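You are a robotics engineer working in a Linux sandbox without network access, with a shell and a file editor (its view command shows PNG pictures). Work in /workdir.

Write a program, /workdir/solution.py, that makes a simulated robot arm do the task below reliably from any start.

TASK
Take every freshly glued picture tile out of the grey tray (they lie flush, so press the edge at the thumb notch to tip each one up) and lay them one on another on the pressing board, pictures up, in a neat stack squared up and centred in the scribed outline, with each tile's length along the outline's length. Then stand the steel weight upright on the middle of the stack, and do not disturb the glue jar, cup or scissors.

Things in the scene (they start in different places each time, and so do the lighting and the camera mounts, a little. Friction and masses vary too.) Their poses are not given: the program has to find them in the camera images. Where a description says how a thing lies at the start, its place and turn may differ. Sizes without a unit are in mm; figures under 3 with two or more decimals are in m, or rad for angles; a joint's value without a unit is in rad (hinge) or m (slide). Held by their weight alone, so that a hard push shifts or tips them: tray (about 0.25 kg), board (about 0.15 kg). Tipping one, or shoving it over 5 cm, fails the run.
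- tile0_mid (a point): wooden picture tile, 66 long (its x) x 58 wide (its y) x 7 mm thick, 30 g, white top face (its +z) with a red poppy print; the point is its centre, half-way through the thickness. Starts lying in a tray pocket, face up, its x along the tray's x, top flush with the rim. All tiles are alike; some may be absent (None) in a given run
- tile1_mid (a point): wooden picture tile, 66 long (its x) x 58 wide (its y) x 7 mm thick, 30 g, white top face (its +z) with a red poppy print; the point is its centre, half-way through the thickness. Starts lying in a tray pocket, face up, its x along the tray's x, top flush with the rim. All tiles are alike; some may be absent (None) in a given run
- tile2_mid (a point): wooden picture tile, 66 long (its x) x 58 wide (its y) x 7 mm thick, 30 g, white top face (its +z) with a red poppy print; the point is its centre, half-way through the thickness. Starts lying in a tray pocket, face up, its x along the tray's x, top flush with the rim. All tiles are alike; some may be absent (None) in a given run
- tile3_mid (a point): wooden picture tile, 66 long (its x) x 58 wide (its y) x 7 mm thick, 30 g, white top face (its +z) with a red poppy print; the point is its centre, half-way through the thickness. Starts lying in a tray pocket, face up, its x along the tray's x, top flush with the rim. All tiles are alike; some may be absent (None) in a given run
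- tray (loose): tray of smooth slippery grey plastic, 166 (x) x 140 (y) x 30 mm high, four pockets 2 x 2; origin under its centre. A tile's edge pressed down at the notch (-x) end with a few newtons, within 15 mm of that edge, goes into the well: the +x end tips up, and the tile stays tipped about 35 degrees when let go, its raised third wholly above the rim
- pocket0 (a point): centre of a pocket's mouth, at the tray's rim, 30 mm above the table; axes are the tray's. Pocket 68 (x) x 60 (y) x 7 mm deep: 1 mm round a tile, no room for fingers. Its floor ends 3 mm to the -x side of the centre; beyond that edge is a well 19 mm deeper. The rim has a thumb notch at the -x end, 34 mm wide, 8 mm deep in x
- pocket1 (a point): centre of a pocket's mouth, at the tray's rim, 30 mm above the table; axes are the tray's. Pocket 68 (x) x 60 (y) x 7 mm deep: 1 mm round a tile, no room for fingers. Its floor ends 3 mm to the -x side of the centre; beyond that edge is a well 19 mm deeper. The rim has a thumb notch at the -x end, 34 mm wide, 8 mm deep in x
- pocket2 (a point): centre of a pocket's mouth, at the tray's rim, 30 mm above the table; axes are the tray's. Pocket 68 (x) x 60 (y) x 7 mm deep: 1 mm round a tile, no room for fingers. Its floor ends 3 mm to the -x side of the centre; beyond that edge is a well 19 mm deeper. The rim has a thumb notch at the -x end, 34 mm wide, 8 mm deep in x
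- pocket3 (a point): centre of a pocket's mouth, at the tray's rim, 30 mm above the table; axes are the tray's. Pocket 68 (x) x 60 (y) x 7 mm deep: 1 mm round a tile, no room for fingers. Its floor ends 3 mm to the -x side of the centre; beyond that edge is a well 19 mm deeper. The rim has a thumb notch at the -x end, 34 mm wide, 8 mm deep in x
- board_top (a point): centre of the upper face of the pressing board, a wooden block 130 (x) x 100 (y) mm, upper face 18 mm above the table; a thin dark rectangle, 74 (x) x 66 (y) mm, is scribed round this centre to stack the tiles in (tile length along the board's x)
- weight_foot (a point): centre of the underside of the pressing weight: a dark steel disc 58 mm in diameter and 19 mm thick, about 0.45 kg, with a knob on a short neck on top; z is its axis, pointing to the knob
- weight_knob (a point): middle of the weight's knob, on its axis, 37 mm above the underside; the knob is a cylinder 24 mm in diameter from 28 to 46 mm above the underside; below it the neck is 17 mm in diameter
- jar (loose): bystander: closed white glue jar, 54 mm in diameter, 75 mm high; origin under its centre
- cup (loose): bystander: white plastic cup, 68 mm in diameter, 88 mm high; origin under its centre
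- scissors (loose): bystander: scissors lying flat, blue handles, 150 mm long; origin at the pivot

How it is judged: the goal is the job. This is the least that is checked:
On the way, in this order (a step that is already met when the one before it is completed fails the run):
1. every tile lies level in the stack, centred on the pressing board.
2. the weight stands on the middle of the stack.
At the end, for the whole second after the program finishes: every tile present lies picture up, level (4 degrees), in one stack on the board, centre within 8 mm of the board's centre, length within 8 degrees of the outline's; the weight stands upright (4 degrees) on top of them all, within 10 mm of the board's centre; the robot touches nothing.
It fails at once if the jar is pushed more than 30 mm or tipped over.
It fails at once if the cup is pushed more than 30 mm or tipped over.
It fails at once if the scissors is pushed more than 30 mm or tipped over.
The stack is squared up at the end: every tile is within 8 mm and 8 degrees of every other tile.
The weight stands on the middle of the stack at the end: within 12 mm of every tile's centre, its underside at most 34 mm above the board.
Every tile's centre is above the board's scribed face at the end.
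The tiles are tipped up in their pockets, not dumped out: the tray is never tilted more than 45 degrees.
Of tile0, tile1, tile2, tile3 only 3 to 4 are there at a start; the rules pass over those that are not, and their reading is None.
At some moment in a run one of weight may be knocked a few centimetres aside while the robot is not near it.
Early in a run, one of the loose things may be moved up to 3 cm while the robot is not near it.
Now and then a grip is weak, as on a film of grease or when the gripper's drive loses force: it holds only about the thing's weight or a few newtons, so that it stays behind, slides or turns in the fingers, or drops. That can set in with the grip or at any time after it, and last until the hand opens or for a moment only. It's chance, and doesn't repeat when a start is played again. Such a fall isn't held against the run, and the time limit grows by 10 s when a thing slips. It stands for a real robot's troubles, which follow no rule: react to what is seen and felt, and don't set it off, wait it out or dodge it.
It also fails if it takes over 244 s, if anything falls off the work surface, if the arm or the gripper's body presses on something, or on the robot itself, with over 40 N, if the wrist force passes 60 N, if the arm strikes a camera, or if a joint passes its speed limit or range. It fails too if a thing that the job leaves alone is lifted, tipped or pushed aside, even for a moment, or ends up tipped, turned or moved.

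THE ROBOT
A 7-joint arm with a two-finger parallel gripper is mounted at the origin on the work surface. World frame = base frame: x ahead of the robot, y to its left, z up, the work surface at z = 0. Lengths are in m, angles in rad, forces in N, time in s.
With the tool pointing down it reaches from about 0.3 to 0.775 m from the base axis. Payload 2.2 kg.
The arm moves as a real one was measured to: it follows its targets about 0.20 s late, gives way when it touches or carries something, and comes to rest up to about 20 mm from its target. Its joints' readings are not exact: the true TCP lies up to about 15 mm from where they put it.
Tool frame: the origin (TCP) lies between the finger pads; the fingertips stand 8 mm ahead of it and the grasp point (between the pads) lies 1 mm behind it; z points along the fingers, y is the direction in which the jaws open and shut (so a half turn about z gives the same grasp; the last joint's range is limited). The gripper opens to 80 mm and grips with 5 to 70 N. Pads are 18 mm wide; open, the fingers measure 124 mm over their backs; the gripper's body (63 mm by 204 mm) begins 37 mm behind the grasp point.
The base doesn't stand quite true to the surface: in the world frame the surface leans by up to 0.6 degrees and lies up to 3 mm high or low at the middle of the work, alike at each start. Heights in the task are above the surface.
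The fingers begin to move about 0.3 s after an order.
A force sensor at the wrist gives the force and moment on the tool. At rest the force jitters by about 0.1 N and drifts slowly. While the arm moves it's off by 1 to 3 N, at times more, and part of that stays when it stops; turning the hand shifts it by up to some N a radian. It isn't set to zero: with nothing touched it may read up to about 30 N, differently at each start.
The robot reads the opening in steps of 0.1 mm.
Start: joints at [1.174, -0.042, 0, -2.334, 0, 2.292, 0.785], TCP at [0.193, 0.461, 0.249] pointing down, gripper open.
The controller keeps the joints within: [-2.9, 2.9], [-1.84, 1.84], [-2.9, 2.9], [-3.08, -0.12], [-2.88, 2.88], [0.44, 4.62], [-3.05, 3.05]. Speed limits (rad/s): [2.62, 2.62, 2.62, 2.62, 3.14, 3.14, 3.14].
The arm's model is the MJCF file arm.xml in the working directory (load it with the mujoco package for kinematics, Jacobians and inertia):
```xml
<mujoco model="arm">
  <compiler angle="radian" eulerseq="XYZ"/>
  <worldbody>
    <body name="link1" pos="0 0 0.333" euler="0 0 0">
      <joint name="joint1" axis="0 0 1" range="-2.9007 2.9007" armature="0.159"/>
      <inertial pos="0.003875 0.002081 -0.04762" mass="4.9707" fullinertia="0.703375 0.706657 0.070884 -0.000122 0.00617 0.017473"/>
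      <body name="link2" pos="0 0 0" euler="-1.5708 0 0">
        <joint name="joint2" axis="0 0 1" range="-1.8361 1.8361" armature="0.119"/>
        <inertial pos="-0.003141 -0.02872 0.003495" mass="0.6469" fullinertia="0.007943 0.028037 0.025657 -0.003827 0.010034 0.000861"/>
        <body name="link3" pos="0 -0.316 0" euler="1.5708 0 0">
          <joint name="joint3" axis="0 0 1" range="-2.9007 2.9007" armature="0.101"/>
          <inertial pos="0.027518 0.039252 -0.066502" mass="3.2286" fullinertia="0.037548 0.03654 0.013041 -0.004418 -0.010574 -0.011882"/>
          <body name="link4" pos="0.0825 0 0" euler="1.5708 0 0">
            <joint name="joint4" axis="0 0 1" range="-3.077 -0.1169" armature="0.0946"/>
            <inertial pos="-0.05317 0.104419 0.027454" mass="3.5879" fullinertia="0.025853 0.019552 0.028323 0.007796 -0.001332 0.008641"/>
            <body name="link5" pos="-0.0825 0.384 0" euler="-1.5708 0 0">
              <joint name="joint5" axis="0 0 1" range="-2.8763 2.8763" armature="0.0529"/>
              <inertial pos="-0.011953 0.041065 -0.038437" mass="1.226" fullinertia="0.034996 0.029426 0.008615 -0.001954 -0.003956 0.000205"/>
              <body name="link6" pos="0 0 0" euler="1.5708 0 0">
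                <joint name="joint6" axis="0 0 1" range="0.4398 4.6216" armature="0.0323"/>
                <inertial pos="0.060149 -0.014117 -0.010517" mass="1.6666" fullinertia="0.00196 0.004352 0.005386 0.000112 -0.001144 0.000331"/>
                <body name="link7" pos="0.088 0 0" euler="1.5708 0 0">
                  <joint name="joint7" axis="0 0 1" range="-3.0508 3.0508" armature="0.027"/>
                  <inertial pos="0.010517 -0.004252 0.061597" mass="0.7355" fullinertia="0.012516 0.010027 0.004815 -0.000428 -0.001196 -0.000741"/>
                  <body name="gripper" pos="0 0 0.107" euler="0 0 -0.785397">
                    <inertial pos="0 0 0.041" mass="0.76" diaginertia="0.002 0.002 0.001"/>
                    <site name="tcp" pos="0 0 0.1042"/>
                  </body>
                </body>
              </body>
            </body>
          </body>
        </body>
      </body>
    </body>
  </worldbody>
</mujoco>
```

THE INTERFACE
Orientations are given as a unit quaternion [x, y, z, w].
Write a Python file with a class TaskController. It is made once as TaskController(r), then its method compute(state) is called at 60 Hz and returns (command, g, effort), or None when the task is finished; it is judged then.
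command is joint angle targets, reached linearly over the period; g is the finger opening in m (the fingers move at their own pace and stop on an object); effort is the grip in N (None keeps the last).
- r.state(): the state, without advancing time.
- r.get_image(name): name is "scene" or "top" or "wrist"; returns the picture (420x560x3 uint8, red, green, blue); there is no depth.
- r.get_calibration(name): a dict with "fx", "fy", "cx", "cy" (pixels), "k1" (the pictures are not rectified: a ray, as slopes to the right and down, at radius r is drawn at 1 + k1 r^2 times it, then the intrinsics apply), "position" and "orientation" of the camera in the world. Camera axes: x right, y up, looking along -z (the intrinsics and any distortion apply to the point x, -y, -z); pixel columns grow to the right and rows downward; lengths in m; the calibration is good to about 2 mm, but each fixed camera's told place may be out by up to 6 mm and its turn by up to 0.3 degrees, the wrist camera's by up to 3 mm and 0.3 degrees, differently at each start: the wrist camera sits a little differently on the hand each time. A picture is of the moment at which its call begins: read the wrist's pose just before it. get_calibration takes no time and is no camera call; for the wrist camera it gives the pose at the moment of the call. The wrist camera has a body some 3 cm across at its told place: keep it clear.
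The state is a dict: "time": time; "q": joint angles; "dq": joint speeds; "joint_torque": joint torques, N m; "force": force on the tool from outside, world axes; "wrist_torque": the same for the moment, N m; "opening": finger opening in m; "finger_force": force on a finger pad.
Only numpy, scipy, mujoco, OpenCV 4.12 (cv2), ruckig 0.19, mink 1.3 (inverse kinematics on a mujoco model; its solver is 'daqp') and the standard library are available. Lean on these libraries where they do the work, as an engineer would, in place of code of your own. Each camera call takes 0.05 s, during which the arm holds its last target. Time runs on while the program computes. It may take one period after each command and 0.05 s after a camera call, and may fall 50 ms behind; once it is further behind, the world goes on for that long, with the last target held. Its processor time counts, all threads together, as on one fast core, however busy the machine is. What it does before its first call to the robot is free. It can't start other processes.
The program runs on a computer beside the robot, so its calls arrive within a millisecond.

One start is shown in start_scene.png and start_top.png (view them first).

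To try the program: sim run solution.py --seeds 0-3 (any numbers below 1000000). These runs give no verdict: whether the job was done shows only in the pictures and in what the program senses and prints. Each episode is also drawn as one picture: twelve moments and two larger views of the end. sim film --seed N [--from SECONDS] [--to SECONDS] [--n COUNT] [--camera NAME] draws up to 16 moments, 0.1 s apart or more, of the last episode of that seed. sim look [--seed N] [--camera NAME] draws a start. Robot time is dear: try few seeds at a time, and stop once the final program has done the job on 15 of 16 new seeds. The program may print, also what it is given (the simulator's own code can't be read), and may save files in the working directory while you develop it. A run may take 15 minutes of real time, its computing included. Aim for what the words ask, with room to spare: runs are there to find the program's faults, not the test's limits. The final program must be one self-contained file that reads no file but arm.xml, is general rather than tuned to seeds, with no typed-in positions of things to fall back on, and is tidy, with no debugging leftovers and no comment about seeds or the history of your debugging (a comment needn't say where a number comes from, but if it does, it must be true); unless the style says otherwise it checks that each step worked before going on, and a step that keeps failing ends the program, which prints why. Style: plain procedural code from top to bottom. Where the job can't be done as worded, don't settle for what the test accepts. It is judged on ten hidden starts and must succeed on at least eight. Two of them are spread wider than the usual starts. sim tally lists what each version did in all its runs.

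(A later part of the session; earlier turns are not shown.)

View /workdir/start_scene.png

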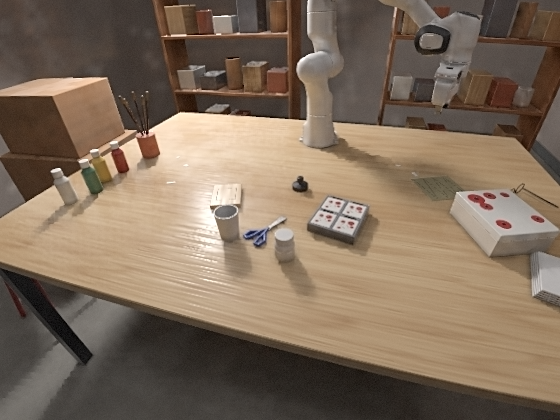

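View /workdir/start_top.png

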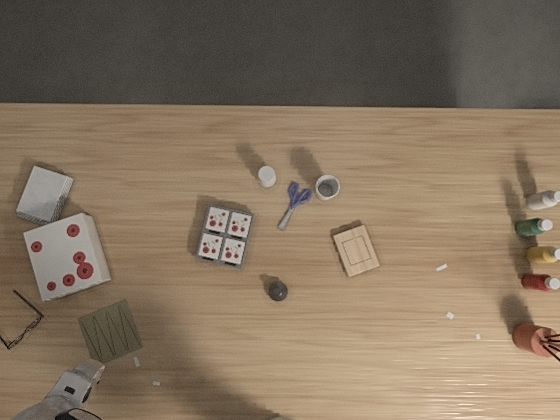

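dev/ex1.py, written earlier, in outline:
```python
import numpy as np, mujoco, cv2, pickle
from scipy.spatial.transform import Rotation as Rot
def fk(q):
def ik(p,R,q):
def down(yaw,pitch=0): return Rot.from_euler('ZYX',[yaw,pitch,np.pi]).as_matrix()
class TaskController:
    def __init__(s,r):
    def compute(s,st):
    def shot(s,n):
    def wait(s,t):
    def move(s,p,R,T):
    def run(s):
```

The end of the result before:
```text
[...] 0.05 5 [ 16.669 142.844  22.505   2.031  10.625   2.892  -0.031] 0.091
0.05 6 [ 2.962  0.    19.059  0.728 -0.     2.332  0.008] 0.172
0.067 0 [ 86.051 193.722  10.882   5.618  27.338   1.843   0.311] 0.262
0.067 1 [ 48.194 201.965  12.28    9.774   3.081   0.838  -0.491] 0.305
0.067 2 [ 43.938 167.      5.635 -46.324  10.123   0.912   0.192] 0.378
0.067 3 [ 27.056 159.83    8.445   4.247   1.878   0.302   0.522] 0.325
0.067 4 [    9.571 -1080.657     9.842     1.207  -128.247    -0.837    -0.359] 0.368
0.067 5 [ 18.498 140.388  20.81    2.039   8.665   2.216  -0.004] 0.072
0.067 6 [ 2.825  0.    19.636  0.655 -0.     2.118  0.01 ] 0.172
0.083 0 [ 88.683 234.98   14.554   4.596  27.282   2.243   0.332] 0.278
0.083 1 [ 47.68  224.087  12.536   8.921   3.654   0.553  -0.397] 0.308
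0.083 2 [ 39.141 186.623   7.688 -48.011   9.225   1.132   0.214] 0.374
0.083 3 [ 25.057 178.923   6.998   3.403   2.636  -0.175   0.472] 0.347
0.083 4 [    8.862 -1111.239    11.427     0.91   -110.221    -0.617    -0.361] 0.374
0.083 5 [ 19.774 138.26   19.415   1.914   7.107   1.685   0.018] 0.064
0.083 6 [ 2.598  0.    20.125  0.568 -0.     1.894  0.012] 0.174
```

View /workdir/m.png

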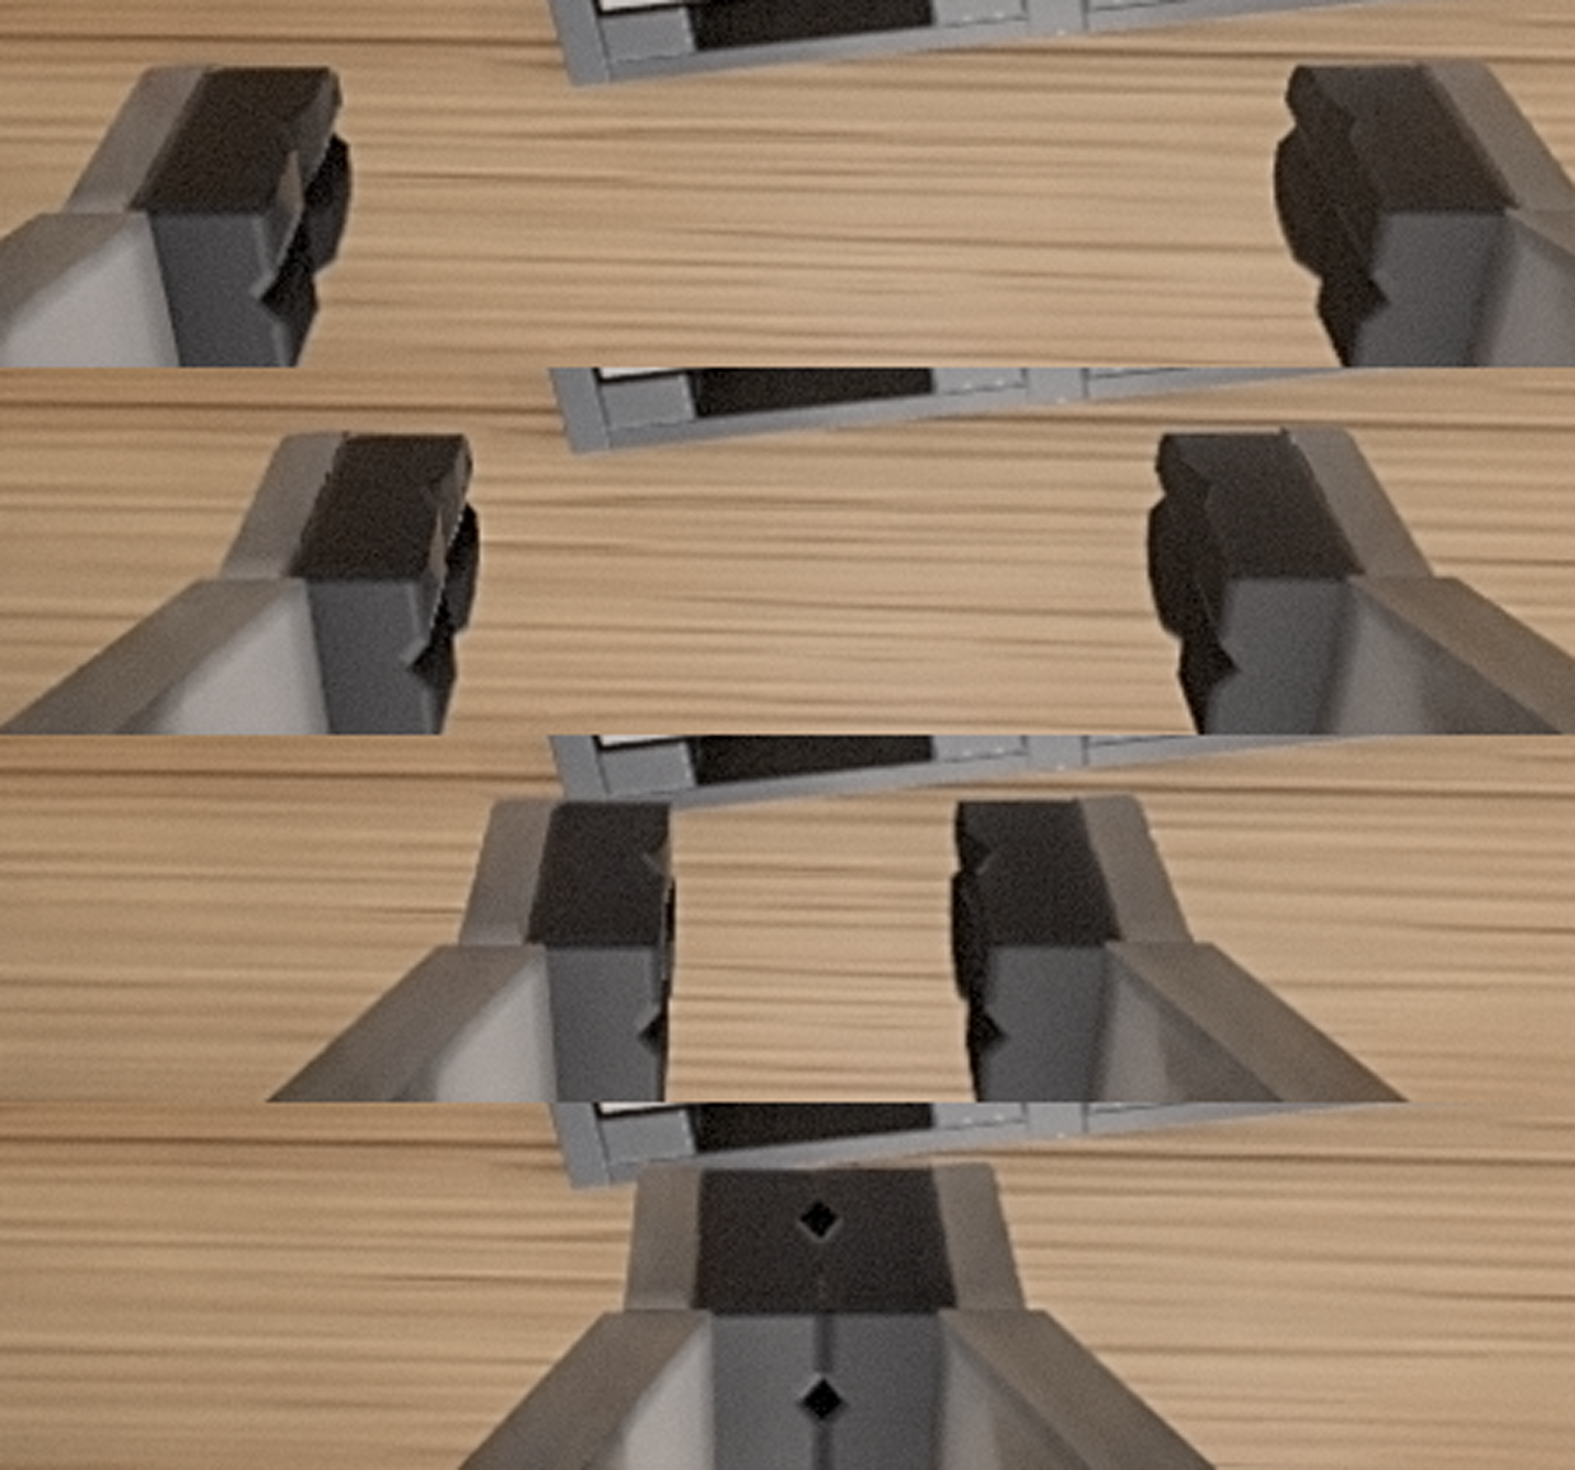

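```bash
cd /workdir; cat > dev/id2.py <<'E'
import sys; sys.path.insert(0,'dev')
from ex1 import *
from scipy.signal import lfilter
np.set_printoptions(precision=3,suppress=True,linewidth=200)
log,shots=pickle.load(open('dev/ex1.pkl','rb'))
t=np.array([l['time'] for l in log]); q=np.array([l['q'] for l in log]); dq=np.array([l['dq'] for l in log]); c=np.array([l['cmd'] for l in log]); tau=np.array([l['joint_torque'] for l in log])
G=[];JJ=[];RR=[]
for i in range(len(t)):
    D.qpos[:]=q[i];D.qvel[:]=0;mujoco.mj_forward(M,D);G.append(D.qfrc_bias.copy())
    J=np.zeros((6,7)); mujoco.mj_jacSite(M,D,J[:3],J[3:],0);JJ.append(J);RR.append(D.site_xmat[0].reshape(3,3).copy())
G=np.array(G);JJ=np.array(JJ);RR=np.array(RR)
tt=np.arange(0,t[-1]+.1,.002); cc=np.array([np.interp(tt,t+1/60,c[:,j]) for j in range(7)]).T
N=len(t); Y=(tau-G)
res=[]
for off in (0,0.1042):
  Jp=JJ[:,:3]+np.cross(JJ[:,3:],(-off*RR[:,:,2])[:,:,None],axis=1); Jr=JJ[:,3:]
  for d in (0,.02,.04,.06,.08,.1):
   for T in (.001,.03,.06,.1):
    a=np.exp(-.002/T); cf=lfilter([1-a],[1,-a],cc-cc[0],axis=0)+cc[0]
    e=np.array([np.interp(t-d,tt,cf[:,j]) for j in range(7)]).T-q
    cols=[]
    for v in (e,-dq):
        for j in range(7): cols.append(v*np.eye(7)[j])
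        cols.append(np.einsum('naj,nab,nb->nj',Jp,Jp,v)); cols.append(np.einsum('naj,nab,nb->nj',Jr,Jr,v))
    for j in range(7): cols.append(np.ones((N,1))*np.eye(7)[j])
    cols.append(Jp[:,2]); cols.append(G)
    for k in range(3): cols.append(np.einsum('naj,na->nj',Jr,np.cross(RR[:,:,k],[0,0,1])))
    A=np.stack(cols,-1); m=(t<17)|(t>21)
    x=np.linalg.lstsq(A[m].reshape(-1,A.shape[-1]),Y[m].ravel(),rcond=None)[0]
    r=(A@x-Y)[m]; res.append((r.std(),off,d,T,x,r.std(0)))
res.sort(key=lambda r:r[0])
for r in res[:5]: print(r[:4],'\n',r[4][:9],r[4][9:18],r[4][18:],r[5])
E
python dev/id2.py; python - <<'E'
import pickle,numpy as np
np.set_printoptions(precision=2,suppress=True,linewidth=200)
log,shots=pickle.load(open('/workdir/dev/ex1.pkl','rb'))
L=[l for l in log if 32.75<l['time']<33.6]
for l in L: print(round(l['time'],3),(l['cmd'][0]-L[0]['cmd'][0])*1e3,round((l['q'][0]-L[0]['q'][0])*1e3,2),l['dq'][0].round(3),l['joint_torque'][0].round(2))
E
```

```text
(np.float64(0.0646456875699843), 0.1042, 0.06, 0.001) 
 [ 37.416  30.088  51.603  25.311  34.279  25.108  10.679 392.617  13.836] [  5.219   7.119 -10.967   6.201   3.296   2.677   1.496  36.657   1.79 ] [ 0.122  0.443  0.181 -0.566 -0.029 -0.093 -0.019  2.436 -0.023 -0.144  0.004 -1.027] [0.063 0.081 0.059 0.08  0.053 0.056 0.052]
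(np.float64(0.0646508520419025), 0.1042, 0.04, 0.03) 
 [ 37.53   29.702  51.587  25.165  34.514  25.141  10.521 403.601  14.142] [  4.852   6.908 -13.649   6.      3.173   2.484   1.392  34.672   1.707] [ 0.122  0.474  0.177 -0.583 -0.031 -0.115 -0.017  2.136 -0.02  -0.114 -0.002 -1.069] [0.064 0.08  0.058 0.082 0.053 0.055 0.052]
(np.float64(0.06582554273023586), 0.1042, 0.02, 0.06) 
 [ 37.316  29.913  51.309  25.151  34.497  25.299  10.537 405.16   14.138] [  4.455   6.676 -12.809   5.729   2.842   2.237   1.294  30.843   1.556] [ 0.122  0.511  0.178 -0.606 -0.031 -0.12  -0.018  2.174 -0.02  -0.113 -0.002 -1.057] [0.065 0.083 0.059 0.084 0.053 0.056 0.052]
(np.float64(0.07214845744389618), 0.1042, 0, 0.1) 
 [ 36.883  31.303  50.047  25.278  34.268  25.763  10.779 395.876  13.778] [ 3.722  6.283 -7.493  5.149  1.72   1.73   1.131 22.237  1.202] [ 0.116  0.562  0.178 -0.624 -0.035 -0.101 -0.023  2.421 -0.021 -0.136 -0.001 -0.857] [0.075 0.095 0.067 0.089 0.054 0.059 0.054]
(np.float64(0.0722260275944973), 0.1042, 0, 0.06) 
 [ 36.113  31.297  51.465  25.634  33.664  25.316  11.1   370.574  13.057] [ 5.23   7.147 -4.379  6.15   3.036  2.654  1.548 33.979  1.692] [ 0.118  0.433  0.193 -0.568 -0.026 -0.05  -0.023  3.205 -0.031 -0.213  0.019 -1.027] [0.076 0.096 0.069 0.086 0.055 0.059 0.054]
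32.767 0.0 0.0 -0.001 0.89
32.783 0.0 0.0 -0.001 0.88
32.8 -0.012169023852398597 0.0 0.0 0.89
32.817 -0.09243640384026808 0.0 0.0 0.93
32.833 -0.29583698560162186 0.0 0.0 0.93
32.85 -0.6640683640591061 0.01 0.001 0.96
32.867 -1.2264959810692755 -0.0 0.0 0.89
32.883 -2.0011641626984655 0.0 -0.0 0.91
32.9 -2.995816069593565 0.01 0.001 0.89
32.917 -4.208923488889793 0.0 -0.0 0.85
32.933 -5.630725914680723 0.0 0.0 0.85
32.95 -7.244277308164043 0.0 -0.001 0.77
32.967 -9.026498210611578 0.01 0.0 0.51
32.983 -10.948506387685992 0.0 0.001 0.46
33.0 -12.97947469104821 0.0 0.001 0.27
33.017 -15.083638544368172 0.0 -0.001 -0.02
33.033 -17.2239188520501 0.01 -0.002 -0.25
33.05 -19.362341967563562 0.0 0.001 -0.57
33.067 -21.4610653314371 -0.0 -0.001 -0.86
33.083 -23.483392077025766 -0.02 -0.003 -1.26
33.1 -25.394774525943216 -0.08 -0.005 -1.44
33.117 -27.16447114468404 -0.24 -0.013 -1.67
33.133 -28.7637622627884 -0.52 -0.021 -1.79
33.15 -30.17124736467719 -0.94 -0.03 -1.97
33.167 -31.370849335125904 -1.53 -0.039 -1.95
33.183 -32.35354704515622 -2.28 -0.051 -1.87
33.2 -33.118359890176365 -3.2 -0.059 -1.79
33.217 -33.67333754945037 -4.27 -0.069 -1.83
33.233 -34.036560565404415 -5.5 -0.078 -1.5
33.25 -34.23715279006142 -6.84 -0.085 -1.38
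33.267 -34.316304718735786 -8.3 -0.091 -1.26
33.283 -34.32830411871815 -9.83 -0.095 -1.04
33.3 -34.32830411871815 -11.41 -0.096 -0.69
33.317 -34.32830411871815 -13.01 -0.095 -0.46
33.333 -34.32830411871815 -14.59 -0.096 -0.31
33.35 -34.32830411871815 -16.14 -0.091 -0.09
33.367 -34.32830411871815 -17.61 -0.085 0.14
33.383 -34.32830411871815 -18.98 -0.079 0.3
33.4 -34.32830411871815 -20.22 -0.071 0.39
33.417 -34.32830411871815 -21.34 -0.063 0.46
33.433 -34.32830411871815 -22.31 -0.052 0.34
33.45 -34.32830411871815 -23.13 -0.046 0.44
33.467 -34.32830411871815 -23.82 -0.038 0.45
33.483 -34.32830411871815 -24.37 -0.028 0.33
33.5 -34.32830411871815 -24.79 -0.021 0.19
33.517 -34.32830411871815 -25.08 -0.015 0.19
33.533 -34.32830411871815 -25.26 -0.009 0.11
33.55 -34.32830411871815 -25.34 -0.002 -0.08
33.567 -34.32830411871815 -25.35 0.001 -0.09
33.583 -34.32830411871815 -25.35 0.001 -0.04
```

```bash
cd /workdir; cat > dev/rep.py <<'E'
import sys; sys.path.insert(0,'dev')
from ex1 import *
from collections import deque
np.set_printoptions(precision=2,suppress=True,linewidth=200)
KQ=np.array([40,30,50,25,35,25,10.]);DQ=np.array([4,6,5,5,3,2,1.]);KX=np.array([400]*3+[15]*3);DX=np.array([37]*3+[2]*3)
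F=np.array([.65,1.1,.6,.8,.8,.6,.36])
def KD(m,d):
    J=np.zeros((6,7)); mujoco.mj_jac(m,d,J[:3],J[3:],d.xpos[8],8)
    return np.diag(KQ)+J.T*KX@J,np.diag(DQ)+J.T*DX@J
class Arm:
    def __init__(s,q,f,b,delay=.04,T=.03):
        s.m=mujoco.MjModel.from_xml_path('arm.xml'); s.m.opt.gravity[:]=0; s.m.opt.timestep=1/480; s.m.dof_frictionloss[:]=f; s.m.dof_solimp[:,:2]=.9999; s.m.dof_solref[:,0]=.005
        s.d=mujoco.MjData(s.m); s.d.qpos[:]=q; mujoco.mj_forward(s.m,s.d); s.b=b; s.c=q.copy(); s.cf=q.copy(); s.buf=deque([q.copy()]*int(delay*480)); s.T=T
    def step(s,c):
        K,Dm=KD(s.m,s.d)
        for i in range(8):
            s.buf.append(s.c+(c-s.c)*(i+1)/8); s.cf+=(s.buf.popleft()-s.cf)/(s.T*480)
            s.d.qfrc_applied[:]=K@(s.cf-s.d.qpos)-Dm@s.d.qvel-s.b; mujoco.mj_step(s.m,s.d)
        s.c=c.copy()
if __name__=='__main__':
    log,shots=pickle.load(open('dev/ex1.pkl','rb'))
    from scipy.optimize import least_squares
    t=np.array([l['time'] for l in log]); q=np.array([l['q'] for l in log]); c=np.array([l['cmd'] for l in log])
    def res(x):
        a=Arm(q[0],x[:7],x[7:14]); o=[q[0]]
        for i in range(len(t)-1):
            for k in range(round((t[i+1]-t[i])*60)): a.step(c[i])
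            o.append(a.d.qpos.copy())
        return (np.array(o)-q).ravel()*1000
    r=least_squares(res,np.r_[F,np.zeros(7)+.1],diff_step=.02,max_nfev=8,loss='soft_l1'); print(r.x,r.fun.reshape(-1,7).std(0))
E
time python dev/rep.py
cat > dev/iktest.py <<'E'
import sys; sys.path.insert(0,'dev')
from ex1 import *
import mink,time
np.set_printoptions(precision=2,suppress=True,linewidth=200)
cfg=mink.Configuration(M); ft=mink.FrameTask('tcp','site',1.,.3); pt=mink.PostureTask(M,np.array([0,0,1,0,1,0,0])*.004+1e-4); pt.set_target(np.zeros(7))
lim=[mink.ConfigurationLimit(M)]
def IK(p,R,q,n=100):
    cfg.update(q); ft.set_target(mink.SE3.from_rotation_and_translation(mink.SO3.from_matrix(R),np.array(p)))
    for i in range(n):
        v=mink.solve_ik(cfg,[ft,pt],1.,'daqp',damping=1e-6,limits=lim); v*=min(1,.3/(np.abs(v).max()+1e-12)); cfg.integrate_inplace(v,1.)
        if np.abs(v).max()<1e-4: break
    return cfg.q.copy(),i,np.linalg.norm(fk(cfg.q)[0]-p)*1e3
for p in ([.45,.15,.04],[.45,.33,.04],[.55,-.3,.04],[.66,.15,.04],[.68,.33,.04]):
    for yaw in (-.5,0,.5):
        q,*_=IK(p,down(yaw),np.array([0,.3,0,-2.2,0,2.5,.8]))
        for pit in (-.35,-.61):
            t=time.time(); q2,i,e=IK(p,down(yaw,pit),q); print(p,yaw,pit,q,q2,i,round(e,2),round(time.time()-t,4))
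E
python dev/iktest.py
```

```text
[ 0.53  1.18 -0.02  0.84  0.9   0.61  0.39  0.13 -0.84  0.13  0.31  0.11  0.12 -0.01] [ 2.12  2.13  2.72  2.66 56.61  2.79 56.33]
[0.45, 0.15, 0.04] -0.5 -0.35 [ 0.32  0.39 -0.   -2.46  0.    2.85  1.61] [ 1.1   0.52 -0.64 -2.58  0.05  3.18  1.79] 6 0.04 0.0007
[0.45, 0.15, 0.04] -0.5 -0.61 [ 0.32  0.39 -0.   -2.46  0.    2.85  1.61] [ 1.45  0.77 -0.83 -2.61  0.24  3.36  1.88] 7 0.05 0.0007
[0.45, 0.15, 0.04] 0 -0.35 [ 0.32  0.39 -0.   -2.46  0.    2.85  1.11] [ 0.69  0.45 -0.28 -2.62  0.12  3.38  1.11] 6 0.02 0.0006
[0.45, 0.15, 0.04] 0 -0.61 [ 0.32  0.39 -0.   -2.46  0.    2.85  1.11] [ 0.72  0.59 -0.23 -2.66  0.31  3.78  1.05] 9 0.02 0.0009
[0.45, 0.15, 0.04] 0.5 -0.35 [ 0.32  0.39 -0.   -2.46  0.    2.85  0.61] [ 0.12  0.44  0.15 -2.63 -0.08  3.4   0.61] 5 0.01 0.0005
[0.45, 0.15, 0.04] 0.5 -0.61 [ 0.32  0.39 -0.   -2.46  0.    2.85  0.61] [ 0.11  0.58  0.12 -2.67 -0.18  3.84  0.64] 7 0.01 0.0007
[0.45, 0.33, 0.04] -0.5 -0.35 [ 0.63  0.53 -0.   -2.17  0.    2.7   1.92] [ 1.2   0.6  -0.51 -2.24 -0.22  2.88  2.28] 8 0.02 0.0007
[0.45, 0.33, 0.04] -0.5 -0.61 [ 0.63  0.53 -0.   -2.17  0.    2.7   1.92] [ 1.64  0.83 -0.85 -2.27 -0.11  2.94  2.39] 10 0.03 0.0009
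[0.45, 0.33, 0.04] 0 -0.35 [ 0.63  0.53 -0.   -2.17  0.    2.7   1.42] [ 1.14  0.59 -0.45 -2.33 -0.04  3.12  1.61] 6 0.02 0.0006
[0.45, 0.33, 0.04] 0 -0.61 [ 0.63  0.53 -0.   -2.17  0.    2.7   1.42] [ 1.49  0.78 -0.69 -2.39  0.21  3.38  1.62] 6 0.03 0.0006
[0.45, 0.33, 0.04] 0.5 -0.35 [ 0.63  0.53 -0.   -2.17  0.    2.7   0.92] [ 0.76  0.54 -0.11 -2.37  0.01  3.25  0.95] 5 0.0 0.0005
[0.45, 0.33, 0.04] 0.5 -0.61 [ 0.63  0.53 -0.   -2.17  0.    2.7   0.92] [ 0.81  0.64 -0.12 -2.43  0.12  3.66  0.89] 7 0.01 0.0008
[0.55, -0.3, 0.04] -0.5 -0.35 [-0.5   0.67 -0.   -1.9   0.    2.57  0.79] [-0.5   0.64 -0.   -2.13  0.    3.12  0.79] 3 0.0 0.0004
[0.55, -0.3, 0.04] -0.5 -0.61 [-0.5   0.67 -0.   -1.9   0.    2.57  0.79] [-0.5   0.71 -0.   -2.21  0.    3.53  0.79] 5 0.0 0.0005
[0.55, -0.3, 0.04] 0 -0.35 [-0.5   0.67 -0.   -1.9   0.    2.57  0.29] [-0.83  0.67  0.31 -2.1   0.08  3.04  0.1 ] 6 0.01 0.0005
[0.55, -0.3, 0.04] 0 -0.61 [-0.5   0.67 -0.   -1.9   0.    2.57  0.29] [-1.15  0.81  0.57 -2.18 -0.14  3.35  0.1 ] 7 0.02 0.0007
[0.55, -0.3, 0.04] 0.5 -0.35 [-0.5   0.67 -0.   -1.9   0.    2.57 -0.21] [-0.93  0.7   0.4  -2.02  0.21  2.82 -0.54] 6 0.01 0.0006
[0.55, -0.3, 0.04] 0.5 -0.61 [-0.5   0.67 -0.   -1.9   0.    2.57 -0.21] [-1.33  0.88  0.76 -2.07  0.14  2.95 -0.69] 9 0.02 0.0008
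[0.66, 0.15, 0.04] -0.5 -0.35 [ 0.22  0.79 -0.   -1.67  0.    2.46  1.51] [ 0.54  0.77 -0.31 -1.87 -0.15  2.85  1.76] 6 0.01 0.0005
[0.66, 0.15, 0.04] -0.5 -0.61 [ 0.22  0.79 -0.   -1.67  0.    2.46  1.51] [ 0.91  0.92 -0.67 -1.96 -0.06  3.09  1.9 ] 7 0.02 0.0007
[0.66, 0.15, 0.04] 0 -0.35 [ 0.22  0.79 -0.   -1.67  0.    2.46  1.01] [ 0.35  0.74 -0.13 -1.93 -0.04  3.    1.1 ] 5 0.0 0.0006
[0.66, 0.15, 0.04] 0 -0.61 [ 0.22  0.79 -0.   -1.67  0.    2.46  1.01] [ 0.52  0.81 -0.27 -2.02  0.08  3.38  1.08] 7 0.01 0.0007
[0.66, 0.15, 0.04] 0.5 -0.35 [ 0.22  0.79 -0.   -1.67  0.    2.46  0.51] [ 0.07  0.74  0.16 -1.92  0.05  2.99  0.4 ] 5 0.0 0.0005
[0.66, 0.15, 0.04] 0.5 -0.61 [ 0.22  0.79 -0.   -1.67  0.    2.46  0.51] [-0.14  0.82  0.34 -2.02 -0.09  3.36  0.41] 6 0.01 0.0006
[0.68, 0.33, 0.04] -0.5 -0.35 [ 0.45  1.04 -0.   -1.19  0.    2.23  1.74] [ 0.68  0.97 -0.25 -1.42 -0.18  2.55  1.99] 4 0.0 0.0004
[0.68, 0.33, 0.04] -0.5 -0.61 [ 0.45  1.04 -0.   -1.19  0.    2.23  1.74] [ 0.93  1.03 -0.53 -1.51 -0.28  2.7   2.22] 7 0.01 0.0006
[0.68, 0.33, 0.04] 0 -0.35 [ 0.45  1.04 -0.   -1.19  0.    2.23  1.24] [ 0.61  0.93 -0.17 -1.54 -0.1   2.76  1.39] 5 0.0 0.0005
[0.68, 0.33, 0.04] 0 -0.61 [ 0.45  1.04 -0.   -1.19  0.    2.23  1.24] [ 0.86  0.99 -0.45 -1.67 -0.06  3.1   1.54] 6 0.01 0.0006
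[0.68, 0.33, 0.04] 0.5 -0.35 [ 0.45  1.04 -0.   -1.19  0.    2.23  0.74] [ 0.43  0.91  0.02 -1.57  0.01  2.83  0.72] 4 0.0 0.0004
[0.68, 0.33, 0.04] 0.5 -0.61 [ 0.45  1.04 -0.   -1.19  0.    2.23  0.74] [ 0.4   0.93  0.06 -1.7  -0.    3.24  0.71] 6 0.0 0.0006

real	0m29.262s
user	0m31.832s
sys	0m0.071s
```

```bash
cd /workdir; cat > dev/tune.py <<'E'
import sys; sys.path.insert(0,'dev')
from rep import *
from multiprocessing import Pool
def traj():
    q=ik(np.array([.55,-.1,.1]),down(0),np.array([0,.3,0,-2.2,0,2.5,.8])); out=[q];ends=[]
    for p,T in (([.5,.25,.1],2),([.5,.25,.04],1.2),([.503,.252,.04],.4),([.503,.252,.02],1.5),([.55,.25,.1],1),([.6,-.2,.08],2.2),([.62,-.2,.05],1),([.62,-.2,.052],.3)):
        p0,_=fk(q);n=int(T*60)
        for i in range(1,n+1):
            u=i/n; u=u**3*(10-15*u+6*u*u); q=ik(p0+(np.array(p)-p0)*u,down(0),q); out.append(q)
        ends.append(len(out)); out+=[q]*60
    return np.array(out),ends
Q,ends=traj(); V=np.gradient(Q,axis=0)*60; A=np.gradient(V,axis=0)*60; P=np.array([fk(q)[0] for q in Q])
def run(par,seed,show=False):
    ff,v0,lam,kp,ki,kd,lead,imax=par
    rg=np.random.default_rng(seed); f=F*rg.uniform(.7,1.35,7); b=rg.normal(0,1,7)*[.2,.8,.15,.4,.1,.15,.02]
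    a=Arm(Q[0],f,b,delay=rg.uniform(.025,.05)); I=np.zeros(7); E=[]; Mm=np.zeros((7,7))
    for i in range(len(Q)):
        k=min(i+int(lead),len(Q)-1); q=a.d.qpos.copy(); dq=a.d.qvel+rg.normal(0,.001,7); e=Q[i]-q
        K,Dm=KD(a.m,a.d); mujoco.mj_fullM(a.m,a.d,Mm) if False else None
        Ma=np.zeros(7); mujoco.mj_mulM(a.m,a.d,Ma,A[k])
        I+=ki/60*np.clip(K@e,-imax*F,imax*F)
        tau=Dm@V[k]+Ma+ff*F*np.clip((V[k]+lam*e)/v0,-1,1)+I+kd*Dm@(V[i]-dq)
        a.step(Q[k]+kp*e+np.linalg.solve(K,tau)); E.append(np.linalg.norm(fk(q)[0]-P[i])*1e3)
    E=np.array(E); r=np.array([[E[n],E[n+15],E[n+30],E[n+45:n+59].max()] for n in ends])
    if show: print(r.T, E[200:].max())
    return r.mean()+.3*r[:,2:].max()+np.sqrt((E**2).mean())*.5
def cost(par): return np.mean([run(par,s) for s in range(6)])
if __name__=='__main__':
    x=np.array([.7,.01,3,.5,3,.3,5,.5]); best=cost(x); print(best); rg=np.random.default_rng(0)
    with Pool(4) as pool:
        for it in range(14):
            X=x*np.exp(rg.normal(0,.25,(12,8))*(rg.random((12,8))<.5)); X[:,6]=np.round(X[:,6]); c=pool.map(cost,X)
            if min(c)<best: best=min(c); x=X[np.argmin(c)]; print(it,best,x.round(4).tolist(),flush=True)
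    for s in range(10,13): run(x,s,True)
E
OMP_NUM_THREADS=1 timeout 1500 python dev/tune.py
for s in $(seq 9 40); do sim look --seed $s --camera top; done | tail -1
```

```text
1.497674921720722
0 1.2857877839199057 [0.76, 0.01, 3.0, 0.6955, 3.5147, 0.3, 5.0, 0.5]
1 1.1476248761301564 [0.986, 0.01, 3.0, 0.6955, 3.4957, 0.3026, 5.0, 0.3625]
2 1.0262159716411485 [0.986, 0.0076, 3.2846, 0.7772, 3.1945, 0.3026, 5.0, 0.3625]
3 0.992007752822824 [0.986, 0.007, 3.9601, 0.7772, 2.6977, 0.3026, 5.0, 0.4391]
4 0.9483610877576801 [0.986, 0.0054, 3.9816, 0.7772, 2.6977, 0.3026, 5.0, 0.4391]
5 0.9112714854239731 [1.0842, 0.0057, 3.9816, 0.7772, 3.5427, 0.3026, 5.0, 0.5324]
6 0.8264491024889823 [1.0842, 0.0057, 4.7592, 0.7772, 4.2856, 0.4555, 5.0, 0.4627]
7 0.7674246993454585 [1.0842, 0.0033, 4.7592, 0.4785, 4.7488, 0.6092, 5.0, 0.4627]
8 0.7035274101209003 [1.0842, 0.0033, 6.289, 0.4785, 4.4489, 0.9453, 5.0, 0.5913]
9 0.6705442148945354 [1.0842, 0.0033, 7.6958, 0.5232, 4.8167, 1.0208, 5.0, 0.5913]
10 0.5985293567423443 [1.0446, 0.0035, 11.2877, 0.5232, 7.5393, 1.0208, 5.0, 0.5913]
11 0.5816841029095433 [1.0446, 0.0039, 12.148, 0.4645, 5.8801, 1.5806, 5.0, 0.5913]
13 0.5530810433453034 [0.9736, 0.0037, 12.148, 0.4645, 8.0821, 1.5806, 5.0, 0.5913]
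[[0.45 0.31 0.42 0.12 0.23 0.24 0.11 0.47]
 [0.23 0.23 0.51 0.07 0.18 0.14 0.26 0.24]
 [0.24 0.11 0.45 0.07 0.21 0.14 0.23 0.31]
 [0.21 0.25 0.3  0.07 0.32 0.14 0.28 0.24]] 1.5495645963873563
[[0.66 0.28 0.56 0.14 0.6  0.48 0.43 0.46]
 [0.08 0.17 0.18 0.08 0.11 0.12 0.21 0.52]
 [0.1  0.12 0.19 0.08 0.15 0.22 0.1  0.24]
 [0.1  0.12 0.13 0.08 0.15 0.22 0.1  0.03]] 2.180331454895535
[[0.19 0.13 0.44 0.09 0.29 0.2  0.26 1.08]
 [0.11 0.07 0.18 0.09 0.32 0.14 0.18 0.25]
 [0.11 0.07 0.17 0.09 0.37 0.14 0.14 0.46]
 [0.1  0.07 0.17 0.09 0.38 0.14 0.14 0.11]] 1.8162413153983181
picture: /workdir/pics/look_41.png
```

```bash
cd /workdir; cat > dev/pat.py <<'E'
import sys; sys.path.insert(0,'dev')
from ex1 import *
np.set_printoptions(precision=2,suppress=True,linewidth=200)
log,shots=pickle.load(open('dev/ex1.pkl','rb'))
w=[s for s in shots if s[0]=='wrist']
outs=[]
for k in (6,7,8):
    n,st,c,im=w[k]; K=np.array([[c['fx'],0,c['cx']],[0,c['fy'],c['cy']],[0,0,1]])
    im=cv2.undistort(im,K,np.array([c['k1'],0,0,0])); im=cv2.resize(im,None,fx=4,fy=4,interpolation=cv2.INTER_CUBIC)
    m=(cv2.GaussianBlur(im[...,2],(0,0),2)>135).astype(np.uint8)
    for ct in cv2.findContours(m,cv2.RETR_EXTERNAL,cv2.CHAIN_APPROX_NONE)[0]:
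        if cv2.contourArea(ct)<100000: continue
        ap=cv2.approxPolyDP(cv2.convexHull(ct),25,True)[:,0]
        if len(ap)!=4 or ap.min()<5: continue
        P=ct[:,0].astype(float); L=[]
        for a,b in zip(ap,np.roll(ap,-1,0)):
            d=(b-a)/np.linalg.norm(b-a); s=(P-a)@d; sel=(abs((P-a)@[-d[1],d[0]])<10)&(s>30)&(s<np.linalg.norm(b-a)-30)
            vx,vy,x,y=cv2.fitLine(P[sel].astype(np.float32),cv2.DIST_HUBER,0,.01,.01).ravel(); L.append(np.cross([x,y,1],[x+vx*100,y+vy*100,1]))
        C=np.array([np.cross(L[i-1],L[i]) for i in range(4)]); C=C[:,:2]/C[:,2:]
        C=np.roll(C,-np.argmin(C.sum(1)),0)
        H=cv2.getPerspectiveTransform(C.astype(np.float32),np.float32([[50,50],[630,50],[630,710],[50,710]]))
        o=cv2.warpPerspective(im,H,(680,760)); outs.append(o[...,::-1])
        ok,rv,tv=cv2.solvePnP(np.array([[33,29,0],[33,-29,0],[-33,-29,0],[-33,29,0.]]),(C+.5)/4-.5,K,None,flags=cv2.SOLVEPNP_IPPE)
        Rc=Rot.from_quat(c['orientation']).as_matrix()@np.diag([1,-1,-1]); print('pose',Rc@tv.ravel()+c['position']*1000,(Rot.from_matrix(Rc)*Rot.from_rotvec(rv.ravel())).as_euler('xyz',degrees=True))
        f=cv2.GaussianBlur(o.astype(np.float32),(0,0),2); red=((f[...,0]-f[...,1])>50).astype(np.uint8); red[:60]=0;red[700:]=0;red[:,:60]=0;red[:,620:]=0
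        for e in cv2.findContours(red,cv2.RETR_LIST,cv2.CHAIN_APPROX_NONE)[0]:
            if len(e)>50:
                (u,v),(a,b),_=cv2.fitEllipse(e); print(np.array([(380-v)/10,(340-u)/10,a/20,b/20]))
cv2.imwrite('m.png',np.hstack(outs[:3]))
ims=[cv2.imread(f'pics/look_{i}.png')[110:370,100:480] for i in range(10,42)]
cv2.imwrite('m2.png',np.vstack([np.hstack(ims[i*4:i*4+4]) for i in range(8)]))
E
python dev/pat.py
```

View /workdir/m.png

View /workdir/m2.png

```text
pose [ 549.1  -114.11   31.57] [-1.48 -0.22  9.97]
[-14.24  10.16   3.13   3.3 ]
[-12.19 -13.12   2.33   2.59]
[-12.02 -13.05   6.2    6.34]
[-14.03  10.2    9.46   9.53]
[ 1.95 17.24  1.65  1.78]
[ 2.08 17.23  5.45  5.5 ]
[ 19.19 -15.16   1.65   1.75]
[ 19.25 -15.12   4.85   4.92]
pose [ 559.92 -181.29   33.2 ] [-1.46 -0.27  9.99]
[-14.24  10.08   3.63   3.87]
[-12.18 -13.22   2.24   2.47]
[-12.1  -13.27   6.32   6.45]
[-13.99   9.89   8.89   9.05]
[ 2.   17.11  2.02  2.22]
[ 2.05 17.08  5.12  5.16]
[ 19.2  -15.26   1.92   2.12]
[ 19.29 -15.25   4.81   4.9 ]
pose [ 620.24 -101.38   33.5 ] [ -4.47 -28.05   6.9 ]
[-11.16  12.61   2.94   3.68]
[ -6.83 -10.69   2.43   2.87]
[-11.18  12.36   8.91  11.16]
[ -6.84 -10.85   6.87   8.01]
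[ 6.54 19.03  1.71  2.18]
[ 6.45 18.96  4.82  6.31]
[ 29.52 -12.51   3.07   5.8 ]
pose [ 552.31 -113.05   32.47] [-1.26 -0.57 10.09]
[-14.01  10.11   2.88   2.9 ]
[-11.97 -13.08   1.75   1.79]
[-12.   -13.09   6.87   6.89]
[-13.98  10.11   9.82   9.87]
[ 2.11 17.15  1.41  1.44]
[ 2.13 17.15  5.72  5.75]
[ 19.27 -15.11   1.12   1.17]
[ 19.25 -15.09   5.18   5.24]
pose [630.73 -98.82  31.62] [-0.82 -1.2  10.17]
[-13.63  10.16   2.92   2.99]
[-11.62 -13.09   2.09   2.1 ]
[-11.8  -13.06   6.29   6.37]
[-13.78  10.2    9.62   9.74]
[ 2.5  17.28  1.72  1.81]
[ 2.25 17.32  5.39  5.45]
[ 19.94 -15.37   2.24   2.35]
[ 19.65 -15.28   4.28   4.41]
pose [ 549.2  -113.88   31.57] [-1.45 -0.25  9.98]
[-14.21  10.14   3.15   3.33]
[-12.21 -13.12   2.3    2.52]
[-12.04 -13.06   6.24   6.39]
[-14.02  10.18   9.47   9.5 ]
[ 1.99 17.21  1.62  1.71]
[ 2.09 17.23  5.46  5.51]
[ 19.19 -15.15   1.66   1.73]
[ 19.26 -15.12   4.84   4.94]
pose [ 560.04 -181.05   33.19] [-1.4  -0.34 10.02]
[-14.27  10.09   3.56   3.82]
[-12.18 -13.24   2.23   2.44]
[-12.11 -13.25   6.34   6.47]
[-13.97   9.91   8.94   9.1 ]
[ 2.03 17.07  2.04  2.17]
[ 2.06 17.08  5.13  5.19]
[ 19.19 -15.27   1.91   2.03]
[ 19.28 -15.25   4.83   4.93]
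pose [ 621.22 -100.88   33.47] [ -5.11 -26.43   7.67]
[-11.72  12.27   2.99   3.59]
[ -7.76 -11.06   2.44   2.75]
[-11.73  12.06   9.    10.85]
[ -7.81 -11.17   6.8    7.71]
[ 5.63 18.81  1.75  2.16]
[ 5.57 18.75  4.9   6.12]
[ 28.52 -13.12   4.15   5.82]
```

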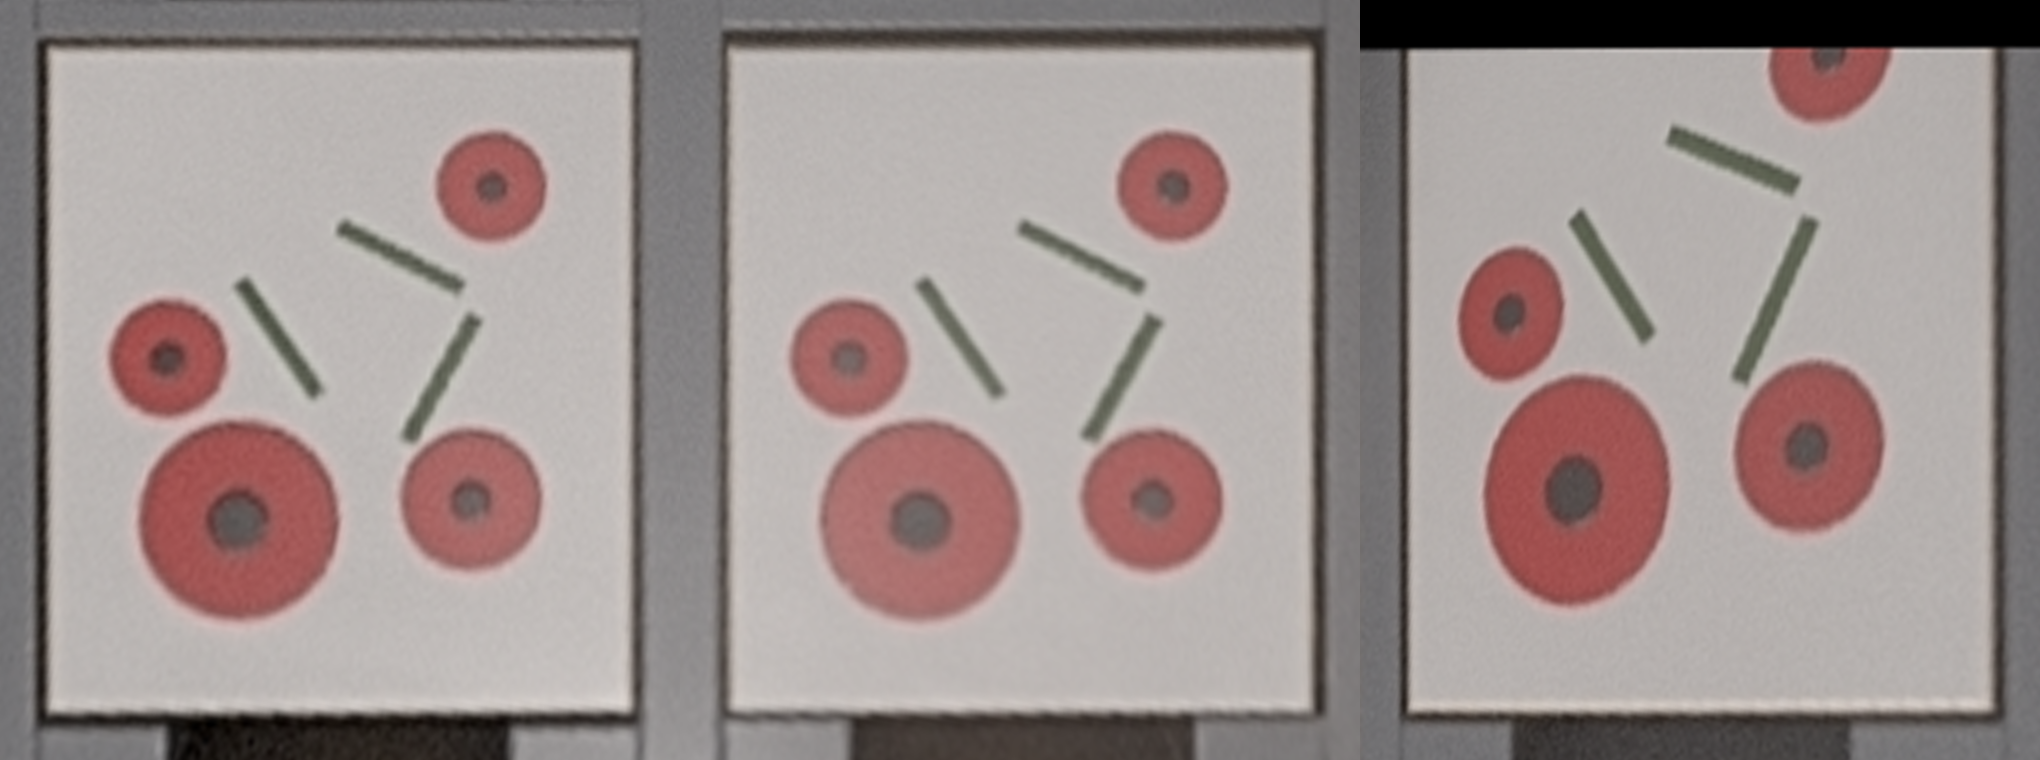

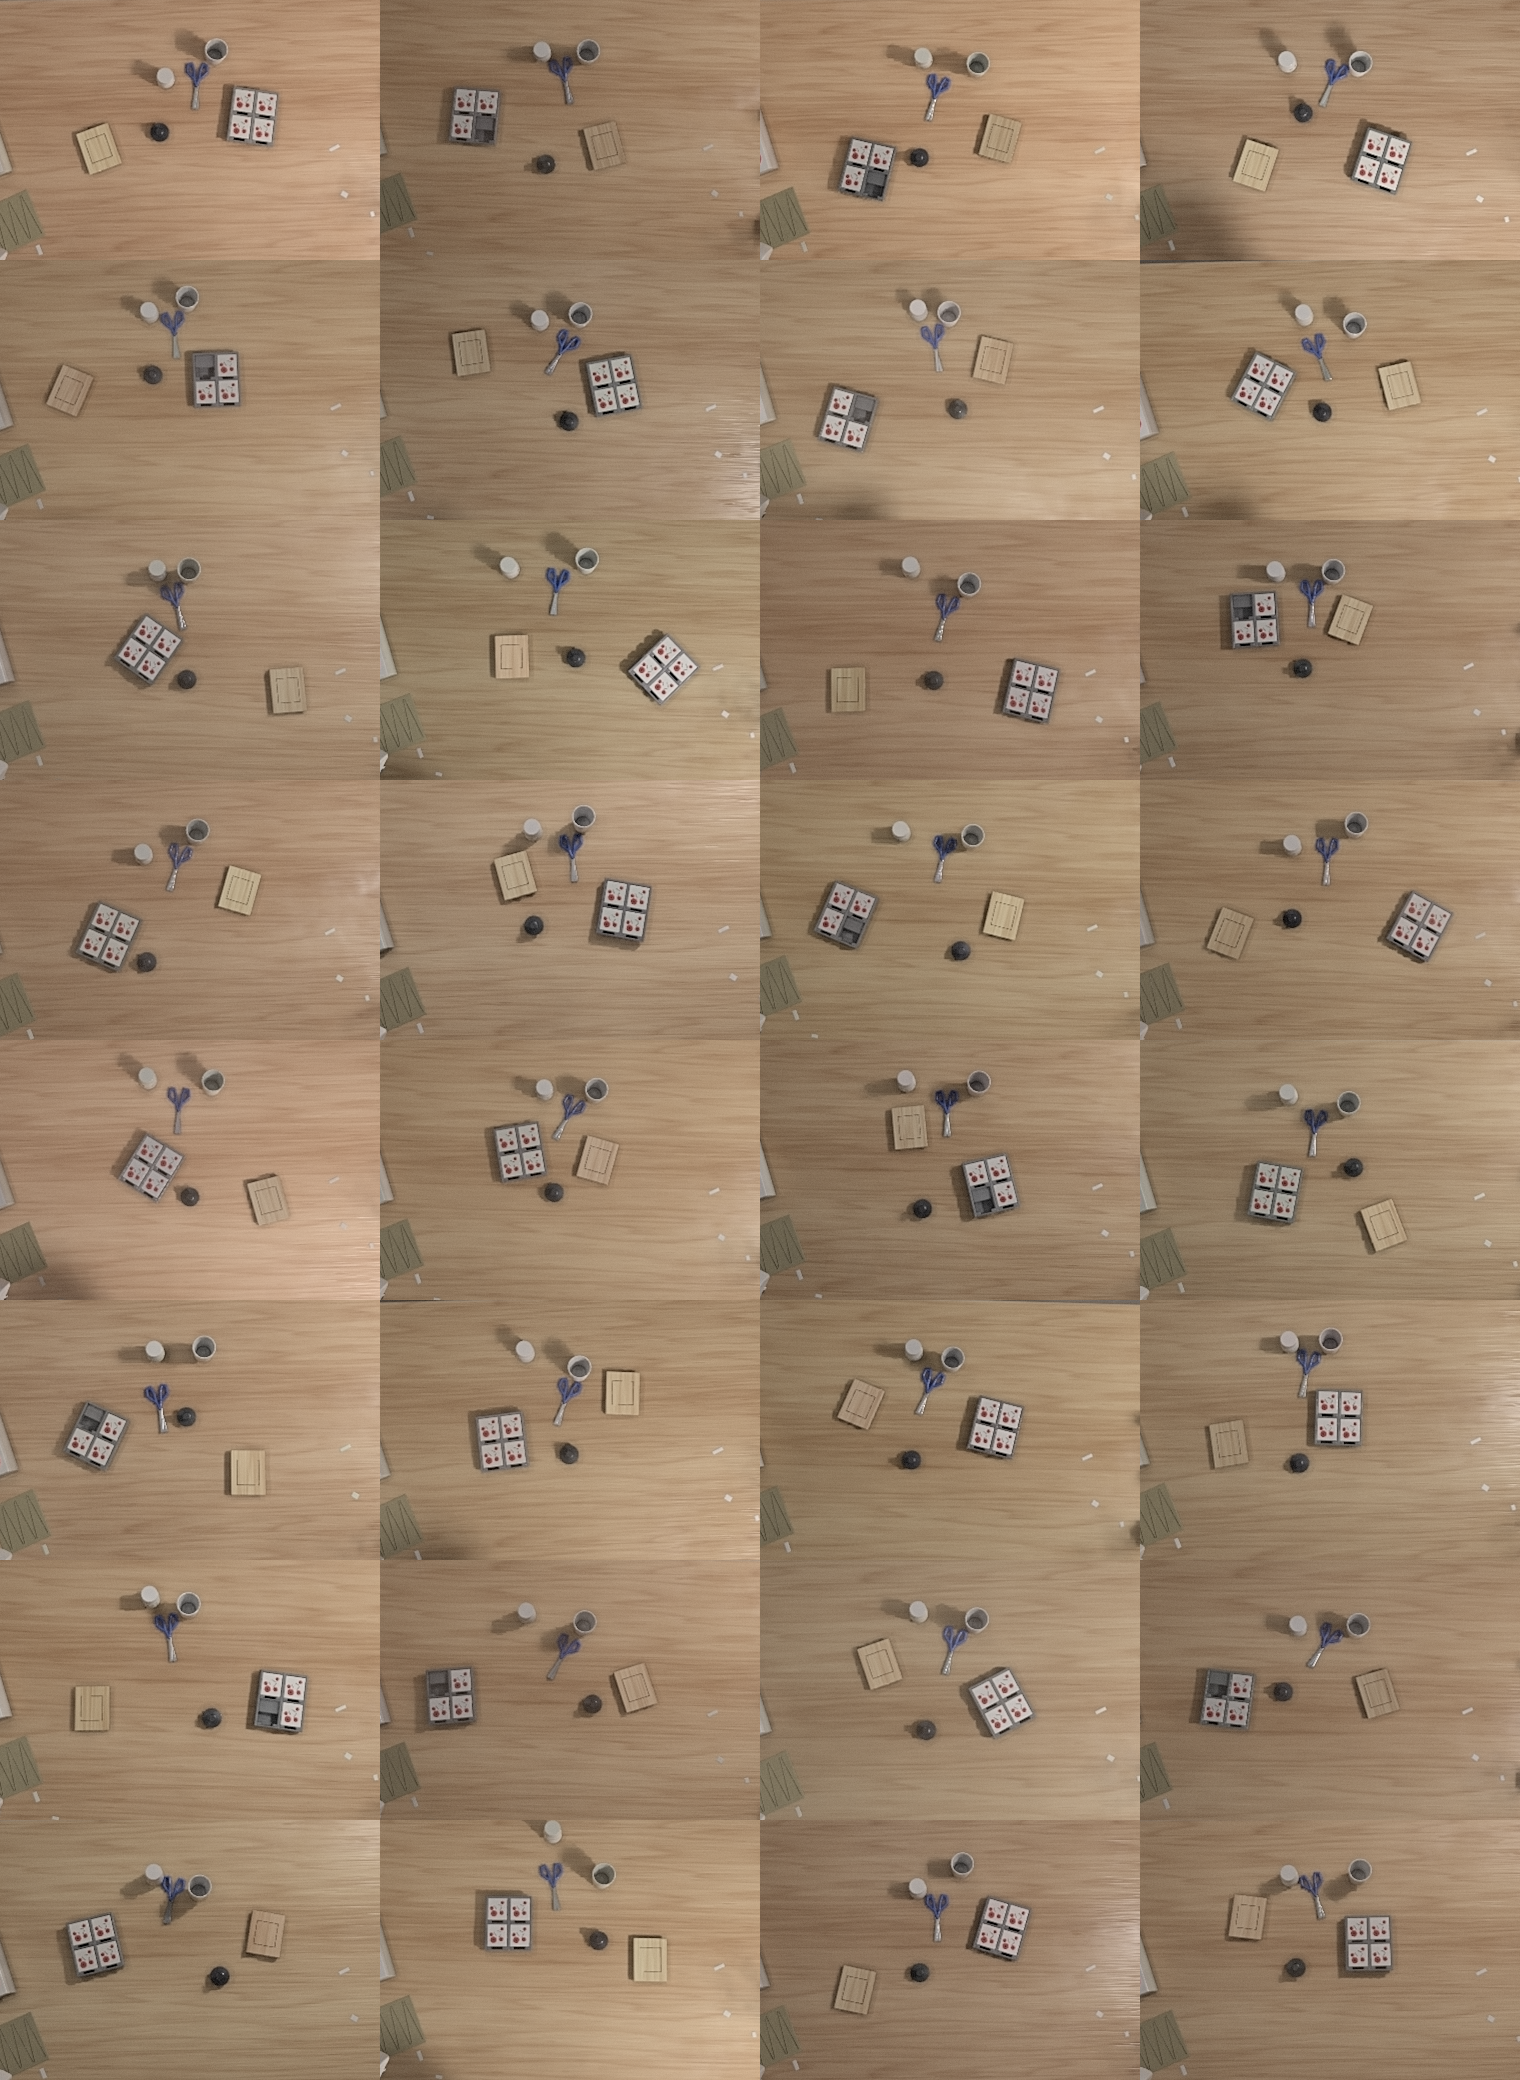

